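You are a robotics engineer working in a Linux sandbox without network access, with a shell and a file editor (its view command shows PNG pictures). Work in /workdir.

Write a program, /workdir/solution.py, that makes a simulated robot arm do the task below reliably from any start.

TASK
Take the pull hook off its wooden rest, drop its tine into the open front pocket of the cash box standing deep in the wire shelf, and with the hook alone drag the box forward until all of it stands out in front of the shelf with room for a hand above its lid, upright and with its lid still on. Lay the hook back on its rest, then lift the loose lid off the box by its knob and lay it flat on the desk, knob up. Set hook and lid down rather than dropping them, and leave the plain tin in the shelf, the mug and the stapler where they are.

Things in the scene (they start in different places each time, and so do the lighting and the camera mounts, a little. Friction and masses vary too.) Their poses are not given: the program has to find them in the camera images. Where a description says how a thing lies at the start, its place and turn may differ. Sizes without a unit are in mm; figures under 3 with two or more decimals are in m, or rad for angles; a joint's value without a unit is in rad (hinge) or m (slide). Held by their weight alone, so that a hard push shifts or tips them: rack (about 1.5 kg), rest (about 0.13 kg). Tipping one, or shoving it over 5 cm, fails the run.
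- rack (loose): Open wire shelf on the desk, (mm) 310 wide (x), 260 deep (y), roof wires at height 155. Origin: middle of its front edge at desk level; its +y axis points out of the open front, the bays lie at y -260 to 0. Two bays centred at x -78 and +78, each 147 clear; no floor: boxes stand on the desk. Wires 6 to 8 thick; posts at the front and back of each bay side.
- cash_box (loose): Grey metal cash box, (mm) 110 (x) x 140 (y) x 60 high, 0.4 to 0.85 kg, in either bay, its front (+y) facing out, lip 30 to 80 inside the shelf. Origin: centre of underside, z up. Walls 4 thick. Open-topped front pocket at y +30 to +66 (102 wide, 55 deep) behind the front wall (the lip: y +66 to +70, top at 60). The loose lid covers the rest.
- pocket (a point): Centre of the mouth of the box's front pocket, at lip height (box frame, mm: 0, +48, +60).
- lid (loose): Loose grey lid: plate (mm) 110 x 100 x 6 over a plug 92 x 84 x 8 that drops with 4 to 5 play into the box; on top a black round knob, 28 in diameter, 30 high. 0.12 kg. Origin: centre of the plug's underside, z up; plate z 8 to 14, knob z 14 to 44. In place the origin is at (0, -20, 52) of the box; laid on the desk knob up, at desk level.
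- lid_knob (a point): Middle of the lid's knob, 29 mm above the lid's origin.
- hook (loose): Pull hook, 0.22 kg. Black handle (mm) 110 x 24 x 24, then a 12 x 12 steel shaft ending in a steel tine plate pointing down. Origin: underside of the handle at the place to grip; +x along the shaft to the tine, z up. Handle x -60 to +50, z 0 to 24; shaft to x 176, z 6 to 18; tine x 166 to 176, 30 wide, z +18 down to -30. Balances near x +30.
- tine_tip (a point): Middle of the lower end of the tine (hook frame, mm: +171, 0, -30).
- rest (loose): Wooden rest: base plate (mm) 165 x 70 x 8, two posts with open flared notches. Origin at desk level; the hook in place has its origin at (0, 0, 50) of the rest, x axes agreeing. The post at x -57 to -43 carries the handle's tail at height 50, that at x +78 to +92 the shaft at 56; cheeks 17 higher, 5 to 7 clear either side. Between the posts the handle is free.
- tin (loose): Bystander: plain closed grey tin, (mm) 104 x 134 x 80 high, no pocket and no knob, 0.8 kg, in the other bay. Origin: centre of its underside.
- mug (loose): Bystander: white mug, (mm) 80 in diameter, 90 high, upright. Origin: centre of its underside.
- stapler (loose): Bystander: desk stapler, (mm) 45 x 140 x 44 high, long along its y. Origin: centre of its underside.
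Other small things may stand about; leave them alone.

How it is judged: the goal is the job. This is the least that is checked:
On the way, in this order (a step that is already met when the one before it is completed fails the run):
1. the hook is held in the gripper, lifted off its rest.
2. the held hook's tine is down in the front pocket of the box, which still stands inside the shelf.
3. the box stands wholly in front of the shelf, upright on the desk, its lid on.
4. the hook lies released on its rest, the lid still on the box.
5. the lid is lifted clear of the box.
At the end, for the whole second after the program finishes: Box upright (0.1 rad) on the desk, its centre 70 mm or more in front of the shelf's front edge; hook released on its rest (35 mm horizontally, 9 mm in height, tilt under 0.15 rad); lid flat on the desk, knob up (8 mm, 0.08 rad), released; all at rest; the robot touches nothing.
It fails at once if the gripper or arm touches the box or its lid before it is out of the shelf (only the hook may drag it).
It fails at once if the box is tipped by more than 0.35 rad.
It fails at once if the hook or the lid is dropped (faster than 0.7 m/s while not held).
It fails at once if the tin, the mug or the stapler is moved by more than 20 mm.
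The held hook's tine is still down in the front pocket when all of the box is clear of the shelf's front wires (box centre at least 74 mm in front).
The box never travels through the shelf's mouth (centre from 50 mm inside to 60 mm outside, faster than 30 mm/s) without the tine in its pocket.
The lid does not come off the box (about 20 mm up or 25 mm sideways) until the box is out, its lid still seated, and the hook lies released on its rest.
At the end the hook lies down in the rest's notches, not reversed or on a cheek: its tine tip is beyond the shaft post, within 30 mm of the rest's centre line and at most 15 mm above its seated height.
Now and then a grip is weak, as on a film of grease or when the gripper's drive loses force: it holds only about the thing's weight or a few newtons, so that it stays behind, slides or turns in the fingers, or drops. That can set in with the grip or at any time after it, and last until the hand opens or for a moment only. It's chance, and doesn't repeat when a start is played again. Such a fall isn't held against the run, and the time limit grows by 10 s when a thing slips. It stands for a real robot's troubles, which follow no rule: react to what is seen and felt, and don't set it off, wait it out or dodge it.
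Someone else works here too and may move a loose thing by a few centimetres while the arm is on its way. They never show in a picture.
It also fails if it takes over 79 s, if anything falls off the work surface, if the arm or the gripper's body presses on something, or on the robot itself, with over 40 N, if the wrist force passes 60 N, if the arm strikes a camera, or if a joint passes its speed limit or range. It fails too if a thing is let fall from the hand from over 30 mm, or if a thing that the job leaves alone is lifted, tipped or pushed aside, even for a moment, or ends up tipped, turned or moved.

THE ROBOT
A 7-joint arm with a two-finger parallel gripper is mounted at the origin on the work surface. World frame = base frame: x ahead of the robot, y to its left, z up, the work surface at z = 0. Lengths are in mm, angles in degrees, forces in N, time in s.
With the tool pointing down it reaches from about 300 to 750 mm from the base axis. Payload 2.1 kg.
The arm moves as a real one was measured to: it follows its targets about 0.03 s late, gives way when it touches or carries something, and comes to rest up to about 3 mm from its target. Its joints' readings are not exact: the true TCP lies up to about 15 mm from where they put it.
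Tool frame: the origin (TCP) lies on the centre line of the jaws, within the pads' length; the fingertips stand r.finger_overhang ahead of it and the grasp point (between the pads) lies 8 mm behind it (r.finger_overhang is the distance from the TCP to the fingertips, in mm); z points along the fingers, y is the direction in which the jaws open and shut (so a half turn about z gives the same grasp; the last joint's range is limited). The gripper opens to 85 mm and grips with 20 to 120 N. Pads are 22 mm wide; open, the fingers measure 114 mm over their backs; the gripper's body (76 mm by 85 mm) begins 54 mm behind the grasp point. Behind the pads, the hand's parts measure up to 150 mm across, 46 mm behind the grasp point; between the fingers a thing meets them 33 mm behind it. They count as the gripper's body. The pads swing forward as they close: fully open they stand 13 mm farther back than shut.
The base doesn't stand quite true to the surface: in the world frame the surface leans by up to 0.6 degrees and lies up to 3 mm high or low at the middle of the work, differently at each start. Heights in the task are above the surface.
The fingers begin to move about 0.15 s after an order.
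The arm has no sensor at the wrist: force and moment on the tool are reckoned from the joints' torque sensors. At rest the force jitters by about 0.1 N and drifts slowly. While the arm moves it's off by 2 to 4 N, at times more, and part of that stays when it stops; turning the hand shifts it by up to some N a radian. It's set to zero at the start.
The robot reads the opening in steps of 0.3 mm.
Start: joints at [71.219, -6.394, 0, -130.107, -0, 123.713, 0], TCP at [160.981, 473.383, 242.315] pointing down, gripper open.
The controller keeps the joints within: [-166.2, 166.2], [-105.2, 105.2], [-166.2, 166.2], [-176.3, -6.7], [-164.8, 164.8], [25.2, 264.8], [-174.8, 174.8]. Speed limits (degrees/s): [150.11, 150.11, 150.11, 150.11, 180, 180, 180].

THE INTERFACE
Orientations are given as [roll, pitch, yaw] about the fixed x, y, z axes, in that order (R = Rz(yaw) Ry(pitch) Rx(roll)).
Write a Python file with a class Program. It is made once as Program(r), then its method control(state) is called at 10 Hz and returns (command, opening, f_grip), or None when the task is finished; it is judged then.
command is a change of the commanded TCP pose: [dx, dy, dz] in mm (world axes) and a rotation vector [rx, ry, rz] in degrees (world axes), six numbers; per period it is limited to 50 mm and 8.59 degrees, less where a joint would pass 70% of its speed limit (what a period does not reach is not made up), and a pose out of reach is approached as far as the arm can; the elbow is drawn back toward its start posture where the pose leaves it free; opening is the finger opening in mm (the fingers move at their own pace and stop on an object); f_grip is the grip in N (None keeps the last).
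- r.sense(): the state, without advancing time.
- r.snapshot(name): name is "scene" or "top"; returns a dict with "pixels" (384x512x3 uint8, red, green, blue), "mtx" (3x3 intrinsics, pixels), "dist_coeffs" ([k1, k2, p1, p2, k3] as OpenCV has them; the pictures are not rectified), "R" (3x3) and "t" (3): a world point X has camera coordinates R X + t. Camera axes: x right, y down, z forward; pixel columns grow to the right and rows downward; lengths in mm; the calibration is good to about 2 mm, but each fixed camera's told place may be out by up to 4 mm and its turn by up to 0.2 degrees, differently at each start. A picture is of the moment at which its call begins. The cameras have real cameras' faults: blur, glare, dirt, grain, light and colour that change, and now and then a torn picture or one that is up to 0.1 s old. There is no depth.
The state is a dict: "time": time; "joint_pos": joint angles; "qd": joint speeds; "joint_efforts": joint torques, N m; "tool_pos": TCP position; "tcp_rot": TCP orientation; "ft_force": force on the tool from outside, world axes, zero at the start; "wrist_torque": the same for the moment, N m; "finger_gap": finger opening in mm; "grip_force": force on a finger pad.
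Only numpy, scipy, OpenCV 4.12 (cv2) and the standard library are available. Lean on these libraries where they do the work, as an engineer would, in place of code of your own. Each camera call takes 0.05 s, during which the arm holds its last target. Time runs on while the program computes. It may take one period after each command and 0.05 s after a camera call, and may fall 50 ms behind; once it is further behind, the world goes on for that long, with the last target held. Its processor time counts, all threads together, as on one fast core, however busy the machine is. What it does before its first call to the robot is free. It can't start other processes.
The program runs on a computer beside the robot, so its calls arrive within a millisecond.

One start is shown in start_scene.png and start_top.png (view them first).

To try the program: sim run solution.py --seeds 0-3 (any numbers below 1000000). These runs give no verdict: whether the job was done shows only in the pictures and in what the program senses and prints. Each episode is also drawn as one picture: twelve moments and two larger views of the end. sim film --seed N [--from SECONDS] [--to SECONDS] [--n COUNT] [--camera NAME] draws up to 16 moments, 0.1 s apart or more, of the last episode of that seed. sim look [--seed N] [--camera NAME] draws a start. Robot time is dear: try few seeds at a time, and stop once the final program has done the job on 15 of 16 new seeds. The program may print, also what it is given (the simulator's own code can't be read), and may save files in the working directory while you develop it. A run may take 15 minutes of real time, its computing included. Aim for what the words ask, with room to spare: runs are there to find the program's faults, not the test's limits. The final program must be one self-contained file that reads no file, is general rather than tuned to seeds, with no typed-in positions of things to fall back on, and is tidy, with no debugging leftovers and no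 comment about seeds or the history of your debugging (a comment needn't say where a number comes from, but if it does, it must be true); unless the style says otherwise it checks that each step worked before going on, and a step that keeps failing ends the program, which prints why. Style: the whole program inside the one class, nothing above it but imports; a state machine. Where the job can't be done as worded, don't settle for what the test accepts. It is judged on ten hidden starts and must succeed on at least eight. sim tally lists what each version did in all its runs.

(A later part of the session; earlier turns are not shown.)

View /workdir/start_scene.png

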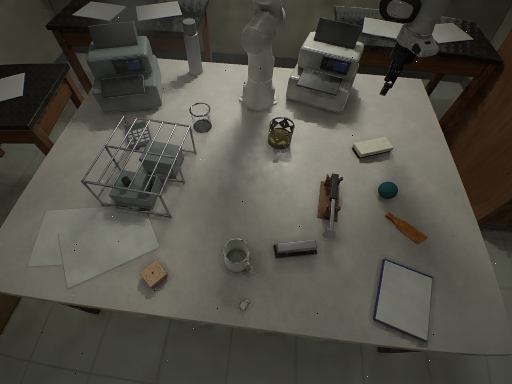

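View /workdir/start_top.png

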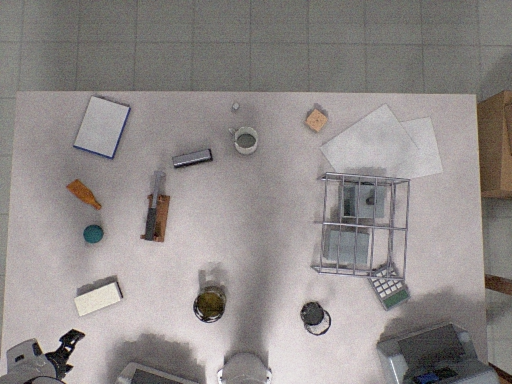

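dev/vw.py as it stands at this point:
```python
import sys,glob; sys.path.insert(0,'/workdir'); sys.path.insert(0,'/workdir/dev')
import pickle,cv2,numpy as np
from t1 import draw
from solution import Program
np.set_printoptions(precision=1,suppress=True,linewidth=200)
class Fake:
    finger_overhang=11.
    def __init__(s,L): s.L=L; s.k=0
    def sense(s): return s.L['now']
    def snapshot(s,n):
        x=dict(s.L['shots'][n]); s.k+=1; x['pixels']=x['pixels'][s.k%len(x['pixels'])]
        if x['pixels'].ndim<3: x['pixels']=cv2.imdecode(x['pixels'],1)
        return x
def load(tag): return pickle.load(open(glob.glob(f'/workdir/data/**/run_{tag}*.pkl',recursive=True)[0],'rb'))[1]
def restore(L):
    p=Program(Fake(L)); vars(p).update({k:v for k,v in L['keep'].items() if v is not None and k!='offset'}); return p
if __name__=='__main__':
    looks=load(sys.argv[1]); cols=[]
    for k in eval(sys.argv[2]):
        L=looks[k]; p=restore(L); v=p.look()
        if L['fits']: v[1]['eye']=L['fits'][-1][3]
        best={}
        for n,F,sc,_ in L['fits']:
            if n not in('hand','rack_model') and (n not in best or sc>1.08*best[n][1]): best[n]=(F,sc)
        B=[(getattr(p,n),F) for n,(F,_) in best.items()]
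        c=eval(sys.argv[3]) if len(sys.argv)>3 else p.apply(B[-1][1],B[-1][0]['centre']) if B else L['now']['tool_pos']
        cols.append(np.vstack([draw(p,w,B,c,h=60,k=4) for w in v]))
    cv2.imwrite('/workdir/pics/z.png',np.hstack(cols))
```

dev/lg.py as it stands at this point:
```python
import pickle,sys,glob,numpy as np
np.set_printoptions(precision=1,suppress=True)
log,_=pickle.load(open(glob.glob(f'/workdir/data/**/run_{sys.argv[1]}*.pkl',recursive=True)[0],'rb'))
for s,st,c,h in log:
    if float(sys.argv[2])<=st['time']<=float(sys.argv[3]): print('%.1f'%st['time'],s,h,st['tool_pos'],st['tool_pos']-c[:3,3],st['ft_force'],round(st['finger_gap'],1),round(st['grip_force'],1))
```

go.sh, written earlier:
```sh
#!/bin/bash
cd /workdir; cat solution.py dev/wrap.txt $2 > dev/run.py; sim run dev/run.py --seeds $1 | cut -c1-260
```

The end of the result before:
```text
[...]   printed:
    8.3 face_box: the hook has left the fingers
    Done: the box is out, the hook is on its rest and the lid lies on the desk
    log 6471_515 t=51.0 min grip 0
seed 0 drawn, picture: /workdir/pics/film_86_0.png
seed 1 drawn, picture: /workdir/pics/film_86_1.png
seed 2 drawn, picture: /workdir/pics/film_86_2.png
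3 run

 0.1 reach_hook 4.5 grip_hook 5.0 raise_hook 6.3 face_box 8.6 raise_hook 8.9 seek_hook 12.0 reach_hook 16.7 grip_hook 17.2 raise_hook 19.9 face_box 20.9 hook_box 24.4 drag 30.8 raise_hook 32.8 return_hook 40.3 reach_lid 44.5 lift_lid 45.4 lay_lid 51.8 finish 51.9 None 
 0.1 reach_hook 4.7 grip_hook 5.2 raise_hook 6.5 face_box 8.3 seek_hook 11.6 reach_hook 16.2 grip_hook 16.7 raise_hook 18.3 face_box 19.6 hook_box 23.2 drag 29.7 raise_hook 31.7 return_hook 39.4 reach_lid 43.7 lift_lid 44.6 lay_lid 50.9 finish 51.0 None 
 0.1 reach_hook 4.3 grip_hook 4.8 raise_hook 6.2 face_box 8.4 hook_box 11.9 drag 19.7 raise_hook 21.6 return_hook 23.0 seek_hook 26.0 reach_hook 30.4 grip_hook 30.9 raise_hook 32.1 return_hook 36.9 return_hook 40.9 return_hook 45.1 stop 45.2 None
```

```bash
cd /workdir; grep -A60 "left the fingers" data/run_6472*.txt | cut -c1-150; python3 dev/vw.py 6472 '[10,11,13,14]' '[520,370,40]'
```

View /workdir/pics/z.png

```text
!!! the hook has left the fingers
23.0 ==> seek_hook
  look 10 t=26.0
    box_model      0.69 [616.1   7.2  -0.   -0.   -0.    4.7] d [ 0.6  0.5 -0.  -0.  -0.  -0.2] 
    rest_model     0.42 [421.5 402.9   0.    0.   -0.    6.5] d [ 0.7  1.4 -0.   0.  -0.  -0.2] 
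    bar_model      0.10 [421.  410.7  50.   -0.   -0.    4.5] d [-0.5  7.8 -0.  -0.  -0.  -1.9] 
    bar_model      0.35 [454.8 264.2   8.3  -0.4 -12.6  -5.5] d [ 0.7  2.  -1.   0.1 -0.6 -0.5] 
    bar_model      0.35 [455.3 264.4   7.3  -0.4 -12.6  -5.4] d [ 1.2  2.2 -2.   0.  -0.6 -0.5] 
    bar_model      0.33 [460.2 259.6  23.9  -0.3 -15.8  -6.1] d [-2.1  3.7 -7.4 -0.1 -3.8 -1.1] 
    bar_model      0.33 [460.5 259.5  23.5  -0.3 -15.3  -6. ] d [-1.8  3.5 -7.8 -0.1 -3.4 -1. ] 
    bar_model      0.27 [566.1 237.8  28.4  -0.4  18.4 178.6] d [-0.8 -0.2 -0.6  0.4 -0.4 -1.3] 
    bar_model      0.34 [451.4 266.8   0.5  -0.   -0.6  -3. ] d [-1.5  2.1 -0.  -0.   0.   2.4] 
    bar_model      0.35 [455.1 264.7   7.8  -0.1  -7.4  -4.5] d [ 0.8  0.1  0.1 -0.1  0.   0.9] 
26.0 ==> reach_hook
  look 11 t=29.0
    hand           0.54 [482.3 262.6  72.1 179.9 -23.4  -4.4] d [-2.4  0.2 -2.  -0.  -0.  -0. ] off [-5.   1.8 -7.4]
    hook_model     0.33 [455.3 263.9   7.9  -0.1  -7.4  -3.8] d [ 0.2 -0.8  0.  -0.1  0.   0.7] 
  lower False short by -1.3 Fz [-2.  -0.3  1.4 -1.   0.4  0.6  0.  -1.  -0.5  0.2  0.9 -0.5] 
  look 12 t=30.4
30.4 ==> grip_hook
30.9 ==> raise_hook
32.1 ==> return_hook
  look 13 t=33.7
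    hand           0.48 [448.4 407.2 143.9 180.  -16.1   6.3] d [-1.2  1.  -1.   0.   0.  -0. ] off [-2.9  2.  -6.4]
    hook_model     0.27 [412.1 401.9 135.2  -0.1   1.1   5. ] d [-6.  -0.7 -1.  -0.1  1.1 -1.3] 
    hook_model     0.28 [409.2 402.  134.5  -0.2  11.6   5.9] d [ 2.3  0.7 -1.7 -0.  -0.4 -0.4] 
    rest_model     0.41 [421.2 403.5   0.    0.    0.    6.1] d [-0.3  0.6  0.  -0.   0.  -0.4] 
  look 14 t=35.2
    hand           0.47 [454.2 408.3  91.4 179.9 -17.2   7.4] d [-0.7  0.4 -1.4 -0.  -0.  -0. ] off [-2.8  1.8 -7.1]
    hook_model     0.30 [418.1 402.1  82.6  -0.2   0.1   6.1] d [-5.6 -1.4 -0.8 -0.1  1.2 -1.3] 
    hook_model     0.29 [415.6 403.2  79.2  -0.1   6.7   8.1] d [ 1.8  1.  -1.4  0.1 -0.3  0.7] 
    rest_model     0.40 [420.8 403.9  -0.    0.    0.    6.5] d [-0.5  0.3 -0.   0.   0.   0.4] 
  lower True short by 4.9 Fz [-2.  -2.4 -2.5 -2.9 -1.1 -1.8 -2.  -0.  -2.4  5.2  5.1  3.8] thing z 68.8
!!! the hook came down beside the notches
36.9 ==> return_hook
  look 15 t=37.7
    hand           0.47 [ 453.7  409.8  146.3 -180.   -17.4    7.7] d [-0.6  0.3 -0.4 -0.   0.   0. ] off [-2.9  1.8 -6.6]
    hook_model     0.28 [417.5 403.5 136.5  -0.1  -0.5   6.2] d [-5.7 -1.3 -1.  -0.1  0.8 -1.6] 
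    rest_model     0.40 [421.6 402.9   0.    0.    0.    6.4] d [ 0.9 -1.   0.   0.  -0.  -0.1] 
  look 16 t=39.2
    hand           0.46 [ 454.4  408.5   91.3 -180.   -16.7    8. ] d [-0.5  0.2 -1.2  0.  -0.   0. ] off [-3.   1.7 -7.4]
    hook_model     0.30 [418.5 402.   82.2  -0.1   0.3   6.6] d [-5.3 -1.5 -1.3 -0.1  0.9 -1.4] 
    hook_model     0.30 [415.7 402.8  80.   -0.    7.3   8.6] d [ 1.8  0.7 -0.6  0.1 -0.1  0.6] 
    rest_model     0.40 [420.6 403.9   0.    0.   -0.    6.5] d [-1.1  1.  -0.   0.  -0.   0.1] 
  lower True short by 4.7 Fz [-1.5 -0.3 -0.5 -1.  -1.5 -0.9 -0.9 -2.4 -2.6  4.4  3.5  3.3] thing z 68.6
!!! the hook came down beside the notches
40.9 ==> return_hook
  look 17 t=41.7
    hand           0.48 [453.1 409.9 145.8 180.  -17.1   7.8] d [-0.7  0.4 -1.1 -0.   0.  -0. ] off [-3.3  2.  -7.6]
    hook_model     0.28 [417.2 404.1 136.   -0.1  -0.2   6.1] d [-5.6 -0.7 -1.9 -0.1  0.7 -1.8] 
    rest_model     0.40 [421.6 402.8  -0.    0.   -0.    6.4] d [ 1.1 -1.  -0.   0.   0.  -0.1] 
  look 18 t=43.2
    hand           0.46 [ 454.5  407.9   92.9 -180.   -16.7    8.2] d [-0.2  0.1 -0.4  0.  -0.   0. ] off [-2.9  1.7 -7.1]
    hook_model     0.29 [419.2 401.6  82.7  -0.1   0.    6.7] d [-4.5 -1.3 -1.9 -0.1  0.6 -1.5] 
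    hook_model     0.29 [415.2 400.4  81.7   0.1  10.7   9.1] d [ 2.6 -0.9 -2.8  0.3 -0.8  0.9] 
    rest_model     0.40 [420.8 403.8  -0.    0.   -0.    6.5] d [-0.8  1.   0.   0.   0.   0.1] 
  lower True short by 4.1 Fz [-3.  -3.  -2.8 -2.9 -4.  -3.3 -0.6 -1.6  2.5  7.   5.8  4.3] thing z 68.0
!!! the hook came down beside the notches
45.1 ==> stop
45.2 ==> None
```

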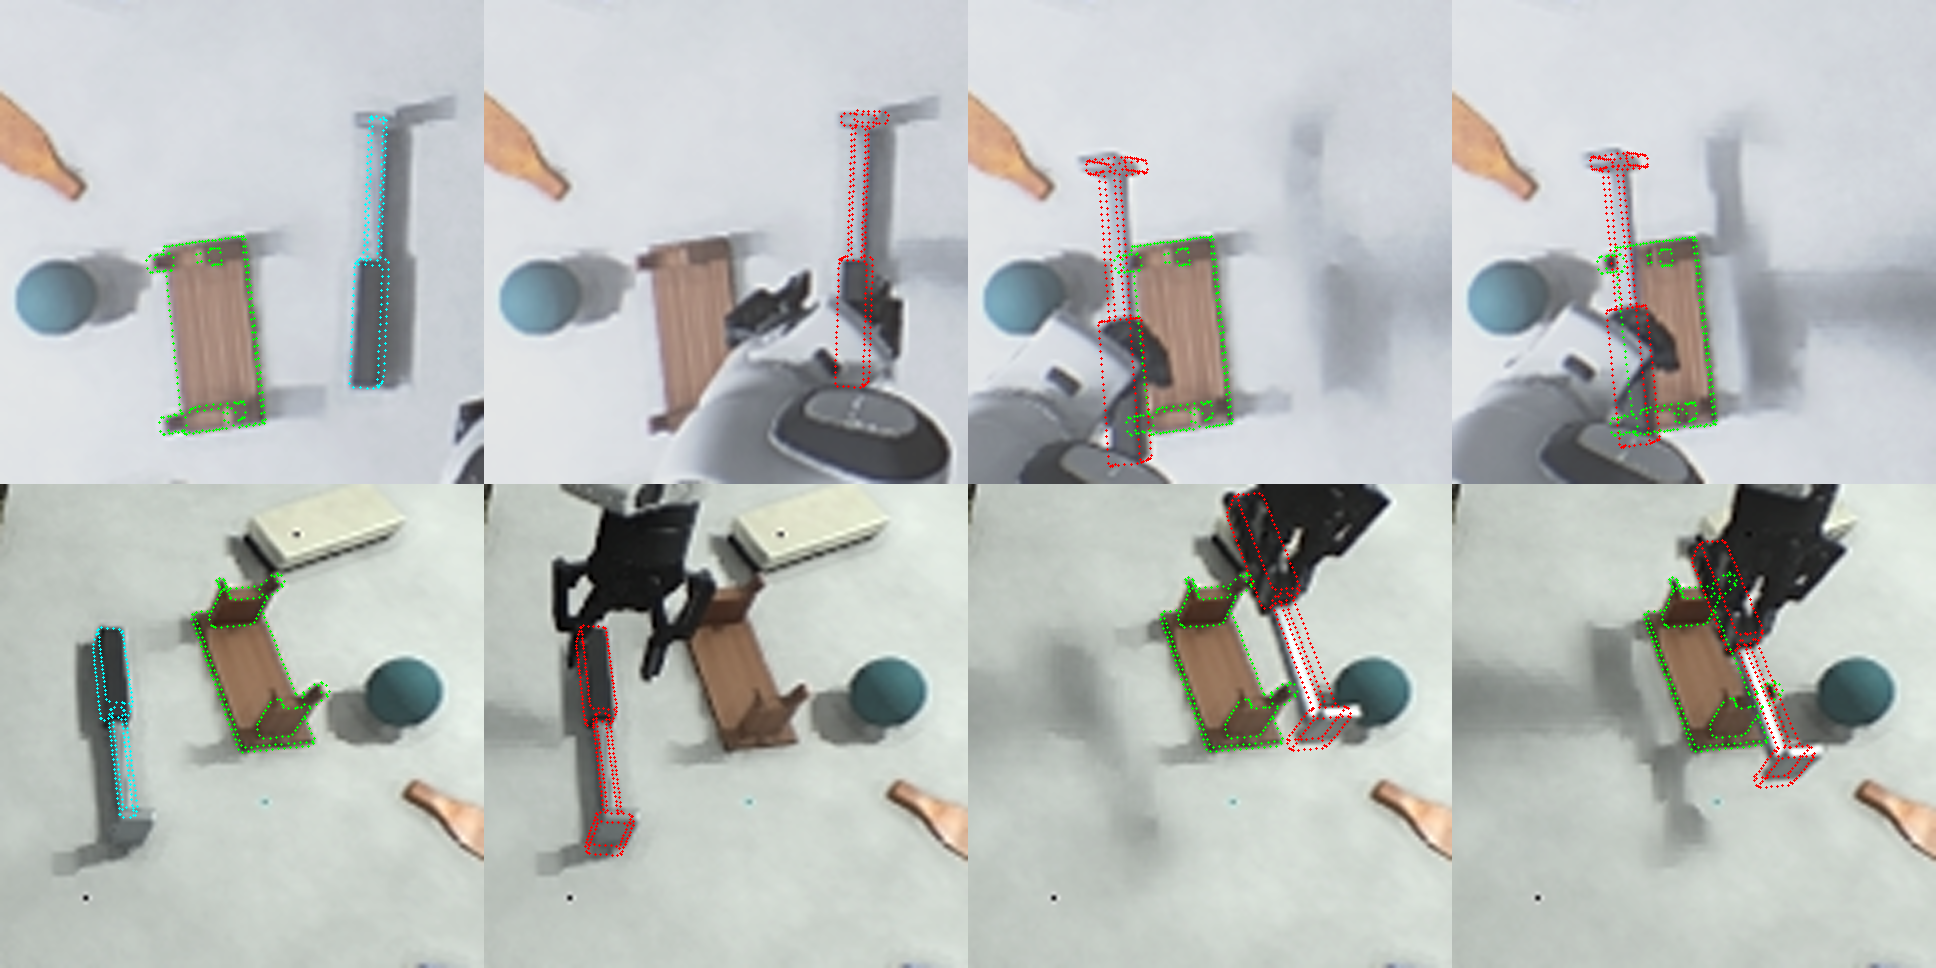

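```bash
cd /workdir; python3 dev/lg.py 6472 30.3 31.5;python3 dev/lg.py 6472 35.3 36.5; python3 - <<'E'
import sys; sys.path.insert(0,'dev')
from vw import *
L=load('6472'); cols=[]
for k in (3,11,12,13,14):
    p=restore(L[k]); v=p.look(); c=p.apply(p.hand(),[50,0,0])
    cols.append(np.vstack([draw(p,w,[],c,h=32,k=6) for w in v]))
cv2.imwrite('pics/z.png',np.hstack(cols))
E
```

View /workdir/pics/z.png

```text
30.5 grip_hook None [489.9 260.3  26.7] [ 0.4  0.2 -0.1] [-5.2  3.7 -1.7] 56.0 0.0
30.6 grip_hook None [490.2 260.3  26.9] [0.7 0.2 0.2] [-4.9  2.9 -2. ] 50.1 0.0
30.7 grip_hook None [489.9 260.5  27. ] [0.5 0.3 0.2] [-5.4  3.  -1.8] 35.3 0.0
30.8 grip_hook None [490.1 261.1  27.6] [0.6 0.9 0.9] [-4.7  2.3 -2.7] 21.6 97.7
30.9 grip_hook None [490.2 260.6  27.5] [0.7 0.5 0.8] [-4.1  1.6 -0.7] 21.6 99.8
31.0 raise_hook hook [490.2 260.6  27.7] [ 0.6  0.4 -3. ] [-4.2  0.9 -3.2] 21.6 99.5
31.1 raise_hook hook [490.2 261.5  31.9] [ 0.3  1.3 -6.7] [-5.8  1.6 -6.4] 21.6 99.4
31.2 raise_hook hook [491.7 261.8  44.1] [ 1.4  1.6 -6.5] [-5.3  0.8 -4.8] 21.6 99.4
31.3 raise_hook hook [493.1 261.   60.5] [ 2.3  0.8 -5.9] [-5.4 -0.5 -3.8] 21.6 99.5
31.4 raise_hook hook [493.5 260.4  77.5] [ 2.1  0.2 -4.7] [-4.2  1.1 -3.7] 21.6 99.5
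31.5 raise_hook hook [493.6 260.5  93.2] [ 1.6  0.2 -4.9] [-5.7  0.5 -4.5] 21.6 99.5
35.4 return_hook hook [456.8 407.1  98.4] [ 0.2 -1.1  0.4] [-4.5 -1.2 -1.1] 21.6 99.5
35.5 return_hook hook [456.  408.   97.2] [-0.6 -0.2 -0.8] [-4.8  0.5 -1.8] 21.6 99.5
35.6 return_hook hook [456.1 407.7  96. ] [-0.5 -0.5  0.3] [-4.4  0.2 -2. ] 21.6 99.5
35.7 return_hook hook [456.4 407.3  93.1] [-0.2 -0.9  1.8] [-5.4  0.7 -0. ] 21.6 99.5
35.8 return_hook hook [456.  407.3  87.3] [-0.6 -0.9  0.6] [-4.2  2.7 -2.4] 21.6 99.5
35.9 return_hook hook [457.  408.7  85. ] [0.4 0.5 2.8] [-4.8 -0.9  5.2] 21.6 100.3
36.0 return_hook hook [457.3 408.7  84.8] [0.7 0.5 2.6] [-5.1 -0.3  5.1] 21.6 100.0
36.1 return_hook hook [457.3 408.8  84.9] [0.7 0.6 1.4] [-6.  -0.6  3.8] 21.6 100.2
36.2 return_hook hook [457.4 409.   85.8] [ 0.8  0.7 -2.2] [-5.   1.1 -1.3] 21.6 99.8
36.3 return_hook hook [457.4 408.6  89.7] [ 0.7  0.3 -7.2] [-5.  -1.3 -5.8] 21.6 99.7
36.4 return_hook hook [458.6 409.2 102.6] [ 1.7  0.8 -7.7] [-4.3  0.2 -4. ] 21.6 99.7
```

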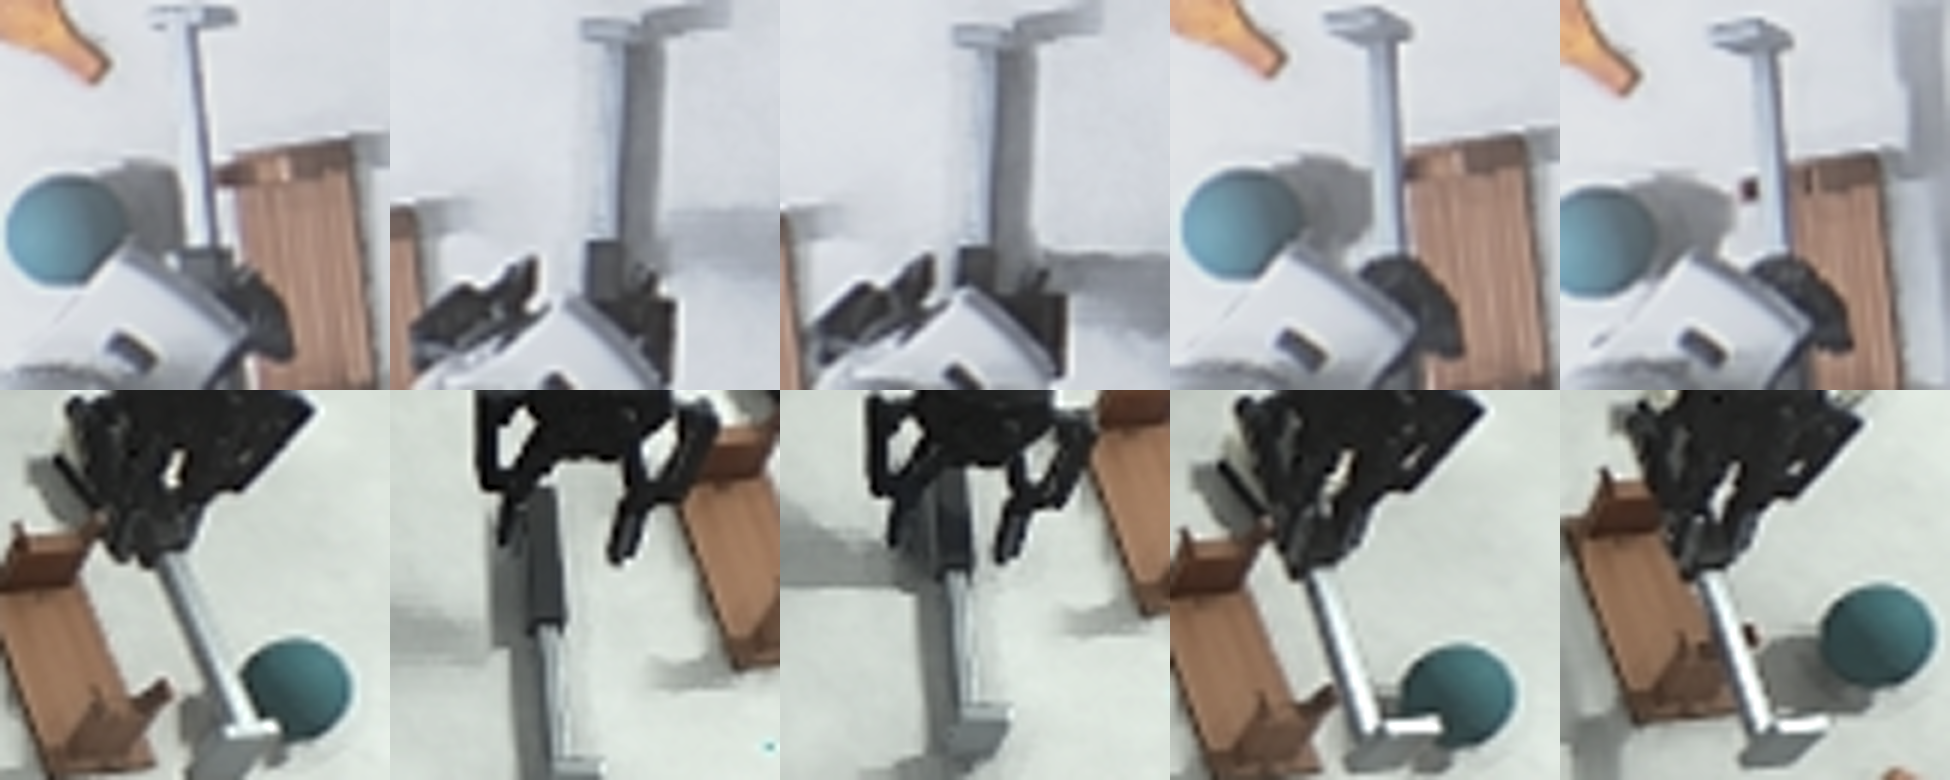

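```bash
cd /workdir && sed -n 1,420p solution.py
```

```bash
cd /workdir && sed -n 420,850p solution.py
```

```bash
cd /workdir && sed -n 850,1300p solution.py; cat dev/go.sh dev/wrap.txt dev/inj1.txt dev/ed.py
```

```text
import itertools

import cv2
import numpy as np
from scipy.spatial import ConvexHull
from scipy.spatial.transform import Rotation


class Program:
    """Drags the cash box out of the shelf with the hook, puts the hook back, takes the lid off.

    A state machine: each state is a generator that yields one pose per control period and returns
    the name of the next state. Things, and the gripper itself, are located by fitting the edges
    of solid models to both cameras' pictures. Poses are 4x4 matrices; lengths in mm, angles in degrees.
    """

    # Tones: (brightness against the desk, brownness). NaN marks a shiny or unknown finish.
    DESK, BLACK, GREY, SHADE, WOOD = (1., 0.), (.2, 0.), (.62, 0.), (.25, 0.), (.5, 1.)
    SHINY = (np.nan, 0.)
    # The arm's links as modified Denavit-Hartenberg rows (a, d, twist).
    LINKS = ((0, 333, 0), (0, 0, -90), (0, 316, 90), (82.5, 0, 90), (-82.5, 384, -90), (0, 0, 90), (88, 0, 90))
    AREA = (200., 860., -560., 560.)    # x and y bounds of what the arm can work on
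    CELL = 3.                           # mm per pixel of a plan view

    TIP = (171., 0., -30.)              # the tine's tip in the hook's frame
    BALANCE = (28., 0., 12.)            # where the handle is gripped
    LEAN = 16.                          # the hand leans away from the tine, to clear the shelf's roof
    CARRY_Z, ENTRY_Z, DRAG_Z = 108., 81., 32.   # tip heights: over the mug, over the lip, in the pocket
    TRIES = 4                           # failures of one step that end the program

    def __init__(self, r):
        cv2.setNumThreads(1)
        self.rng = np.random.default_rng(0)
        self.build_models()
        self.r = r
        self.maps, self.anchors, self.failures = {}, [], {}
        self.now = r.sense()
        self.commanded = self.reading()
        self.sightings = []             # (the arm's reading, the true TCP position less that reading)
        self.opening, self.force = 85., 100.
        self.held = None                # "hook" or "lid"
        self.grip = None                # the held thing's pose in the tool frame, as last seen
        self.seat = None                # the same, as it was gripped or has since slipped to
        self.gripped_at = None          # the tool's pose at the grip, until it has moved away
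        self.weak = self.slid = self.bumped = self.lane_blocked = False
        self.rack = self.box = self.lid = self.rest = self.hook = self.mug = None
        self.first_views = self.clutter = self.roughness = self.robot = None
        self.enter("survey")

    # ------------------------------------------------------------------ state machine

    def enter(self, state):
        self.state = state
        self.steps = getattr(self, state)() if state else None

    def control(self, state):
        self.now = state
        self.watch()
        while self.steps:
            try:
                target = next(self.steps)
            except StopIteration as finished:
                self.enter(finished.value)
                continue
            command = self.difference(self.commanded, target)
            self.commanded = target
            return command, self.opening, self.force
        return None

    def watch(self):
        """Break off the present state if the hand has lost its load, grown weak or struck something."""
        thing = "hook" if self.lid is None else "lid"
        if self.gripped_at is not None and np.linalg.norm((self.hand() - self.gripped_at)[:3, 3]) > 25:
            self.gripped_at = None
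        if self.held and self.now["finger_gap"] < 12:
            self.held = None
            self.enter(self.retry(f"the {thing} has left the fingers", "seek_" + thing))
        elif self.held and not self.weak and not self.firm():
            self.weak = True
            if self.gripped_at is not None:
                self.enter(self.retry(f"the grip on the {thing} is weak", "put_back"))
            elif self.state in ("raise_hook", "face_box", "hook_box", "drag", "return_hook"):
                if np.linalg.norm((self.carried() - self.rest)[:2, 3]) > 40:
                    self.enter(self.retry("the grip on the hook has grown weak", "steady"))
        elif self.bumped:
            self.bumped = False
            resume = {None: "seek_" + thing, "hook": "steady", "lid": "lift_lid"}[self.held]
            self.enter(self.retry("the hand met a large force", resume))

    def retry(self, why, state):
        """Note that the present step failed; name the state to go on with."""
        self.failures[self.state] = self.failures.get(self.state, 0) + 1
        if self.failures[self.state] >= self.TRIES:
            print(f"Stopping, {self.state} keeps failing: {why}")
            return "stop"
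        print(f"{self.state}: {why}")
        return state

    # ------------------------------------------------------------------ states

    def survey(self):
        """Find everything while the arm is out of the picture."""
        yield self.commanded
        views, self.anchors = self.look(), []
        rest, rest_score = self.find_rest(views)
        if rest_score < .2:
            return self.retry("the hook on its rest is not to be seen", "survey")
        self.rest = self.anchor(views, self.cradled_model, rest)
        self.hook = self.rest @ self.pose(z=50)
        for rack in self.find_rack(views):
            del self.anchors[1:]
            self.rack = self.anchor(views, self.rack_model, rack)
            self.register(views, self.rack)
            self.box, box_score = self.find_box(views)
            if box_score > .26:
                break
        else:
            return self.retry("no cash box to be seen in the shelf", "survey")
        self.first_views = views
        self.mug = self.find_mug(views, self.AREA)
        self.clutter = self.find_clutter(views)
        self.roughness = self.find_roughness(views)
        return "reach_hook"

    def reach_hook(self):
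        """Put the open fingers round the handle, and make sure that it is still there."""
        self.opening = 70.
        if not self.in_notches(self.hook):
            self.opening = 56.
            if self.hand()[2, 3] > 200:
                yield from self.move(self.pose(z=160) @ self.hook_grasp(), speed=330)
        for _ in range(3):
            grasp = self.hook_grasp()
            yield from self.move(self.pose(z=55) @ grasp, speed=330)
            views = yield from self.observe(self.hook)
            if not self.sight_loose_hook(views):
                return self.retry("the hook is not where it was", "seek_hook")
            if np.linalg.norm(self.hook_grasp()[:3, 3] - grasp[:3, 3]) < 12:
                break
        self.opening, grasp = 56., self.hook_grasp()
        yield from self.move(self.pose(z=40) @ grasp)
        if (yield from self.lower(grasp, speed=70, limit=9)):
            yield from self.move(self.pose(z=50) @ self.hand())
            return self.retry("the fingers came down on something", "reach_hook")
        views = yield from self.observe(self.hook, hand=False, frames=1)
        if self.in_notches(self.hook):
            before = self.rest
            if self.sight_rest(views) and np.linalg.norm((self.rest - before)[:2, 3]) > 7:
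                self.hook = self.rest @ np.linalg.inv(before) @ self.hook
                yield from self.move(self.pose(z=55) @ grasp)
                return self.retry("the rest has been moved", "reach_hook")
        return "grip_hook"

    def grip_hook(self):
        if not (yield from self.close("hook", self.hook, 24, 100)):
            empty = self.now["finger_gap"] < 15
            yield from self.release(55)
            return self.retry("no firm hold on the handle", "seek_hook" if empty else "reach_hook")
        return "right_hook" if self.quarter_turns(self.hook) else self.after_grip()

    def raise_hook(self):
        """Lift the hook clear of its rest, of the pocket and of the shelf."""
        hook = self.carried()
        tip, yaw = self.apply(hook, self.TIP), self.angles(hook)[2]
        if self.in_pocket(hook):
            tip = self.apply(self.box, self.local(self.box, tip) * (1, 0, 1) + (0, 54, 0))
            yield from self.carry(self.hook_at(tip, yaw, self.angles(hook)[1]), speed=60)
            tip = self.apply(self.box, self.local(self.box, tip) * (1, 0, 0) + (0, 51, self.ENTRY_Z))
            yield from self.carry(self.hook_at(tip, yaw), speed=110)
        x, y, _ = self.local(self.rack, tip)
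        if y < 25 and abs(x) < 180:
            yield from self.carry(self.hook_at((*tip[:2], self.ENTRY_Z), yaw), speed=110)
            tip = self.apply(self.rack, (x, 35, self.ENTRY_Z))
            yield from self.carry(self.hook_at(tip, yaw), speed=150)
        yield from self.carry(self.hook_at((*tip[:2], self.CARRY_Z), yaw), speed=160)
        if self.box_is_out() or self.slipped() or self.lane_blocked:
            return "return_hook"
        views = yield from self.observe(self.carried())
        return self.check_hook(views) or "face_box"

    def face_box(self):
        """Bring the tine before the box's bay, and look at hook, shelf and box afresh."""
        x, y, _ = self.local(self.rack, self.apply(self.box, (0, 50, 0)))
        tip = self.apply(self.rack, (x, max(y, 35), self.CARRY_Z))
        yield from self.carry(self.hook_at(tip, self.angles(self.rack)[2] - 90), speed=280)
        views = yield from self.observe(self.box)
        self.rack, _ = self.track(views, self.rack_model, self.rack)
        self.sight_mug(views)
        if not self.sight_box(views):
            return self.retry("the box is not to be seen", "face_box")
        return self.check_hook(views) or "hook_box"

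    def hook_box(self):
        """Pass the tine over the lip and sink it into the pocket."""
        yaw = self.angles(self.rack)[2] - 90
        tip = self.apply(self.carried(), self.TIP)
        x, y, _ = self.local(self.rack, self.apply(self.box, (0, 50, 0)))
        if self.local(self.rack, tip)[1] > 25:
            yield from self.carry(self.hook_at(self.apply(self.rack, (x, max(y, 30), self.ENTRY_Z)), yaw))
        for _ in range(3):
            tip = self.apply(self.box, (0, 50, self.ENTRY_Z))
            yield from self.carry(self.hook_at(tip, yaw), speed=130)
            views = yield from self.observe(self.box)
            seen, trouble = self.sight_box(views), self.check_hook(views)
            if trouble or not seen:
                return trouble or self.retry("the box is not to be seen", "raise_hook")
            tip = self.apply(self.box, (0, 50, self.ENTRY_Z))
            if np.linalg.norm(self.apply(self.carried(), self.TIP) - tip) < 12:
                break
        yield from self.carry(self.hook_at(tip, yaw), speed=60)
        inside = self.drag_pose(self.box, 0, 51, 46)
        if (yield from self.lower(inside @ np.linalg.inv(self.grip), speed=45, limit=5.5)):
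            yield from self.carry(self.hook_at(tip, yaw), speed=100)
            return self.retry("the tine missed the pocket", "hook_box")
        return "drag"

    def drag(self):
        """Pull the box out in short legs, steering by what each look shows."""
        for number in range(14):
            across = np.clip(self.local(self.box, self.apply(self.carried(), self.TIP))[0], -33, 33)
            leg = self.plan_leg(across)
            if not leg:
                self.lane_blocked = True
                return "raise_hook"
            (first, start), (last, end) = leg[0], leg[-1]
            if number == 0 or abs(start - across) > 3:
                yield from self.carry(self.drag_pose(self.box, across, 56), speed=70, turn=35)
                yield from self.carry(self.drag_pose(self.box, start, 56), speed=100)
            self.box = leg[len(leg) // 2][0]    # the best guess, should the pull be broken off
            yield from self.carry(self.drag_pose(last, end, 61), speed=85, turn=25)
            self.box = last
            views = yield from self.observe(self.box, hand=False)
            seen, trouble = self.sight_box(views, first), self.check_hook(views)
            if trouble:
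                return trouble
            if not seen or not self.in_pocket(self.carried()):
                return self.retry("the box did not follow the hook", "raise_hook")
            if self.box_is_out():
                return "raise_hook"
            self.sight_mug(views)
        return self.retry("the box makes no headway", "raise_hook")

    def return_hook(self):
        """Lay the hook in the rest's notches and let go."""
        for height in (self.CARRY_Z + 30, 84):
            yield from self.carry(self.rest @ self.pose(-3, 0, self.CARRY_Z + 30), speed=280)
            yield from self.carry(self.rest @ self.pose(-3, 0, height), speed=160)
            views = yield from self.observe(self.rest)
            self.sight_held_hook(views)
            if not self.sight_rest(views):
                return self.retry("the rest is not to be seen", "return_hook")
        yield from self.carry(self.rest @ self.pose(-3, 0, 82), speed=80)
        yield from self.set_down(self.rest @ self.pose(-3, 0, 50), 14)
        if self.carried()[2, 3] > 62:
            yield from self.move(self.pose(z=70) @ self.hand())
            return self.retry("the hook came down beside the notches", "return_hook")
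        self.hook = self.rest @ self.pose(-3, 0, 50)
        yield from self.release(75)
        views = yield from self.observe(self.rest, hand=False)
        if not (self.sight_loose_hook(views) and self.in_notches(self.hook)):
            return self.retry("the hook does not lie in the notches", "seek_hook")
        return self.after_hook(views)

    def put_back(self):
        """Return a thing that has barely left its place, to grip it anew."""
        thing = self.held
        yield from self.move(self.gripped_at, speed=100)
        yield from self.release(55)
        return "reach_" + thing

    def steady(self):
        """Stop, and see how the hook sits in the fingers."""
        views = yield from self.observe(self.carried(), hand=False)
        if self.quarter_turns(self.carried()):
            return "right_hook"
        self.sight_box(views)
        return self.check_hook(views) or self.after_grip()

    def reseat_hook(self):
        """With the tine in the pocket, lower the handle onto the desk to take a new grip."""
        across = self.local(self.box, self.apply(self.carried(), self.TIP))[0]
        lying = self.hook_at(self.apply(self.box, (across, 52, 29)), self.angles(self.carried())[2], -13)
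        yield from self.lower(self.above_desk(lying @ np.linalg.inv(self.grip)), speed=60, limit=6)
        return "seek_hook"

    def right_hook(self):
        """Lay a hook that was picked up on its side or back on the rest, tilted so that it rolls over."""
        turns = self.quarter_turns(self.carried())
        yield from self.move(self.pose(z=max(0., 150 - self.hand()[2, 3])) @ self.hand())
        yield from self.carry(self.rolled(self.rest @ self.pose(-3, 0, 135), 90 * turns), speed=250)
        views = yield from self.observe(self.rest)
        self.sight_held_hook(views)
        self.sight_rest(views)
        roll = 90 * turns - 52 * np.sign(turns)
        yield from self.carry(self.rolled(self.rest @ self.pose(-3, 0, 105), roll), turn=40)
        yield from self.carry(self.rolled(self.rest @ self.pose(-3, 0, 82), roll))
        yield from self.set_down(self.rolled(self.rest @ self.pose(-3, 0, 54), roll), 14)
        self.hook = self.rest @ self.pose(z=50)
        self.held, self.grip, self.opening = None, None, 56.
        yield from self.wait(5)
        yield from self.move(self.hand() @ self.pose(z=-60), speed=120)
        return "seek_hook"

    def seek_hook(self):
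        """Get the arm out of the way and look for a hook that has left the hand."""
        if self.grip is not None:
            self.hook = self.carried()
        views = yield from self.stand_back(self.hook)
        self.sight_box(views)
        self.sight_rest(views)
        hook, score = self.find_hook(views)
        if score < .22:
            return self.retry("the hook is not to be seen", "seek_hook")
        self.hook = hook
        return self.after_hook(views) if self.in_notches(hook) else "reach_hook"

    def reach_lid(self):
        """Put the fingers round the knob and close them."""
        self.opening = 66.
        for _ in range(3):
            grasp = self.lid_grasp()
            yield from self.move(self.pose(z=max(50, 135 - grasp[2, 3])) @ grasp, speed=300)
            views = yield from self.observe(self.lid)
            if not self.sight_loose_lid(views):
                return self.retry("the lid is not where it was", "seek_lid")
            if np.linalg.norm(self.lid_grasp()[:3, 3] - grasp[:3, 3]) < 12:
                break
        grasp = self.lid_grasp()
        yield from self.move(self.pose(z=38) @ grasp)
        if (yield from self.lower(grasp, speed=55, limit=7)):
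            if self.hand()[2, 3] > grasp[2, 3] + 12:
                yield from self.move(self.pose(z=50) @ self.hand())
                return self.retry("the fingers came down on the knob", "reach_lid")
            yield from self.move(self.pose(z=4) @ self.hand())
        if not (yield from self.close("lid", self.lid, 28, 60)):
            empty = self.now["finger_gap"] < 15
            yield from self.release(50)
            return self.retry("no firm hold on the knob", "seek_lid" if empty else "reach_lid")
        return "lift_lid"

    def lift_lid(self):
        """Lift the lid clear of the box; watch() sees to it that the knob stays in the fingers."""
        lid = self.carried()
        yield from self.carry(self.pose(*lid[:2, 3], 100, self.angles(lid)[2]), speed=110)
        return "lay_lid"

    def lay_lid(self):
        """Set the lid down on a bare patch of the desk."""
        lid = self.carried()
        spot, yaw = self.free_spot(lid), self.angles(lid)[2]
        yield from self.carry(self.pose(*spot, 100, yaw), speed=220)
        yield from self.carry(self.pose(*spot, 40, yaw), speed=160)
        yield from self.set_down(self.pose(*spot, 0, yaw), 28)
        if self.carried()[2, 3] > 24:
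            return self.retry("the lid came down on something", "lift_lid")
        self.lid = self.pose(*self.carried()[:2, 3], 0, yaw)
        yield from self.release(85)
        views = yield from self.observe(self.lid, hand=False)
        if not self.sight_loose_lid(views):
            return self.retry("the lid does not lie flat on the desk", "seek_lid")
        return "finish"

    def seek_lid(self):
        """Get the arm out of the way and look for a lid that has left the hand."""
        if self.grip is not None:
            self.lid = self.carried()
        views = yield from self.stand_back(self.lid)
        lid, score = self.find_lid(views)
        if score < .3:
            return self.retry("the lid is not to be seen knob up", "seek_lid")
        self.lid = lid
        return "finish" if self.lid_is_laid() else "reach_lid"

    def finish(self):
        print("Done: the box is out, the hook is on its rest and the lid lies on the desk")
        yield self.commanded

    def stop(self):
        yield self.commanded

    # ------------------------------------------------------------------ shared transitions

    def after_grip(self):
        """Name the state that follows once the hook is firmly held."""
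        return "drag" if self.in_pocket(self.carried()) and not self.box_is_out() else "raise_hook"

    def after_hook(self, views):
        """Name the state that follows once the hook lies on its rest."""
        self.sight_box(views)
        self.sight_mug(views)
        if self.lane_blocked:
            print("Stopping: the box cannot pass what stands before the shelf without pushing it")
            return None
        if not self.box_is_out():
            return "reach_hook"
        self.roughness = np.maximum(self.roughness, self.find_roughness(views))
        self.lid = self.box @ self.pose(0, -20, 52)
        return "reach_lid"

    def check_hook(self, views):
        """Name the state that deals with a hook no longer well held, if there is one."""
        self.sight_held_hook(views)
        if self.slipped():
            cure = "reseat_hook" if self.in_pocket(self.carried()) else "raise_hook"
            return self.retry("the hook has slipped", cure)
        return None

    # ------------------------------------------------------------------ motion

    def reading(self):
        return self.pose(*self.now["tool_pos"], *self.now["tcp_rot"][::-1])

    def offset(self, place):
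        """How far the true TCP lies from a reading, going by the nearest sightings of the hand."""
        if not self.sightings:
            return np.zeros(3)
        places, offsets = map(np.array, zip(*self.sightings))
        weights = 1 / (np.linalg.norm(places[:, :2] - place[:2], axis=1) + 50) ** 3
        return weights @ offsets / weights.sum()
```

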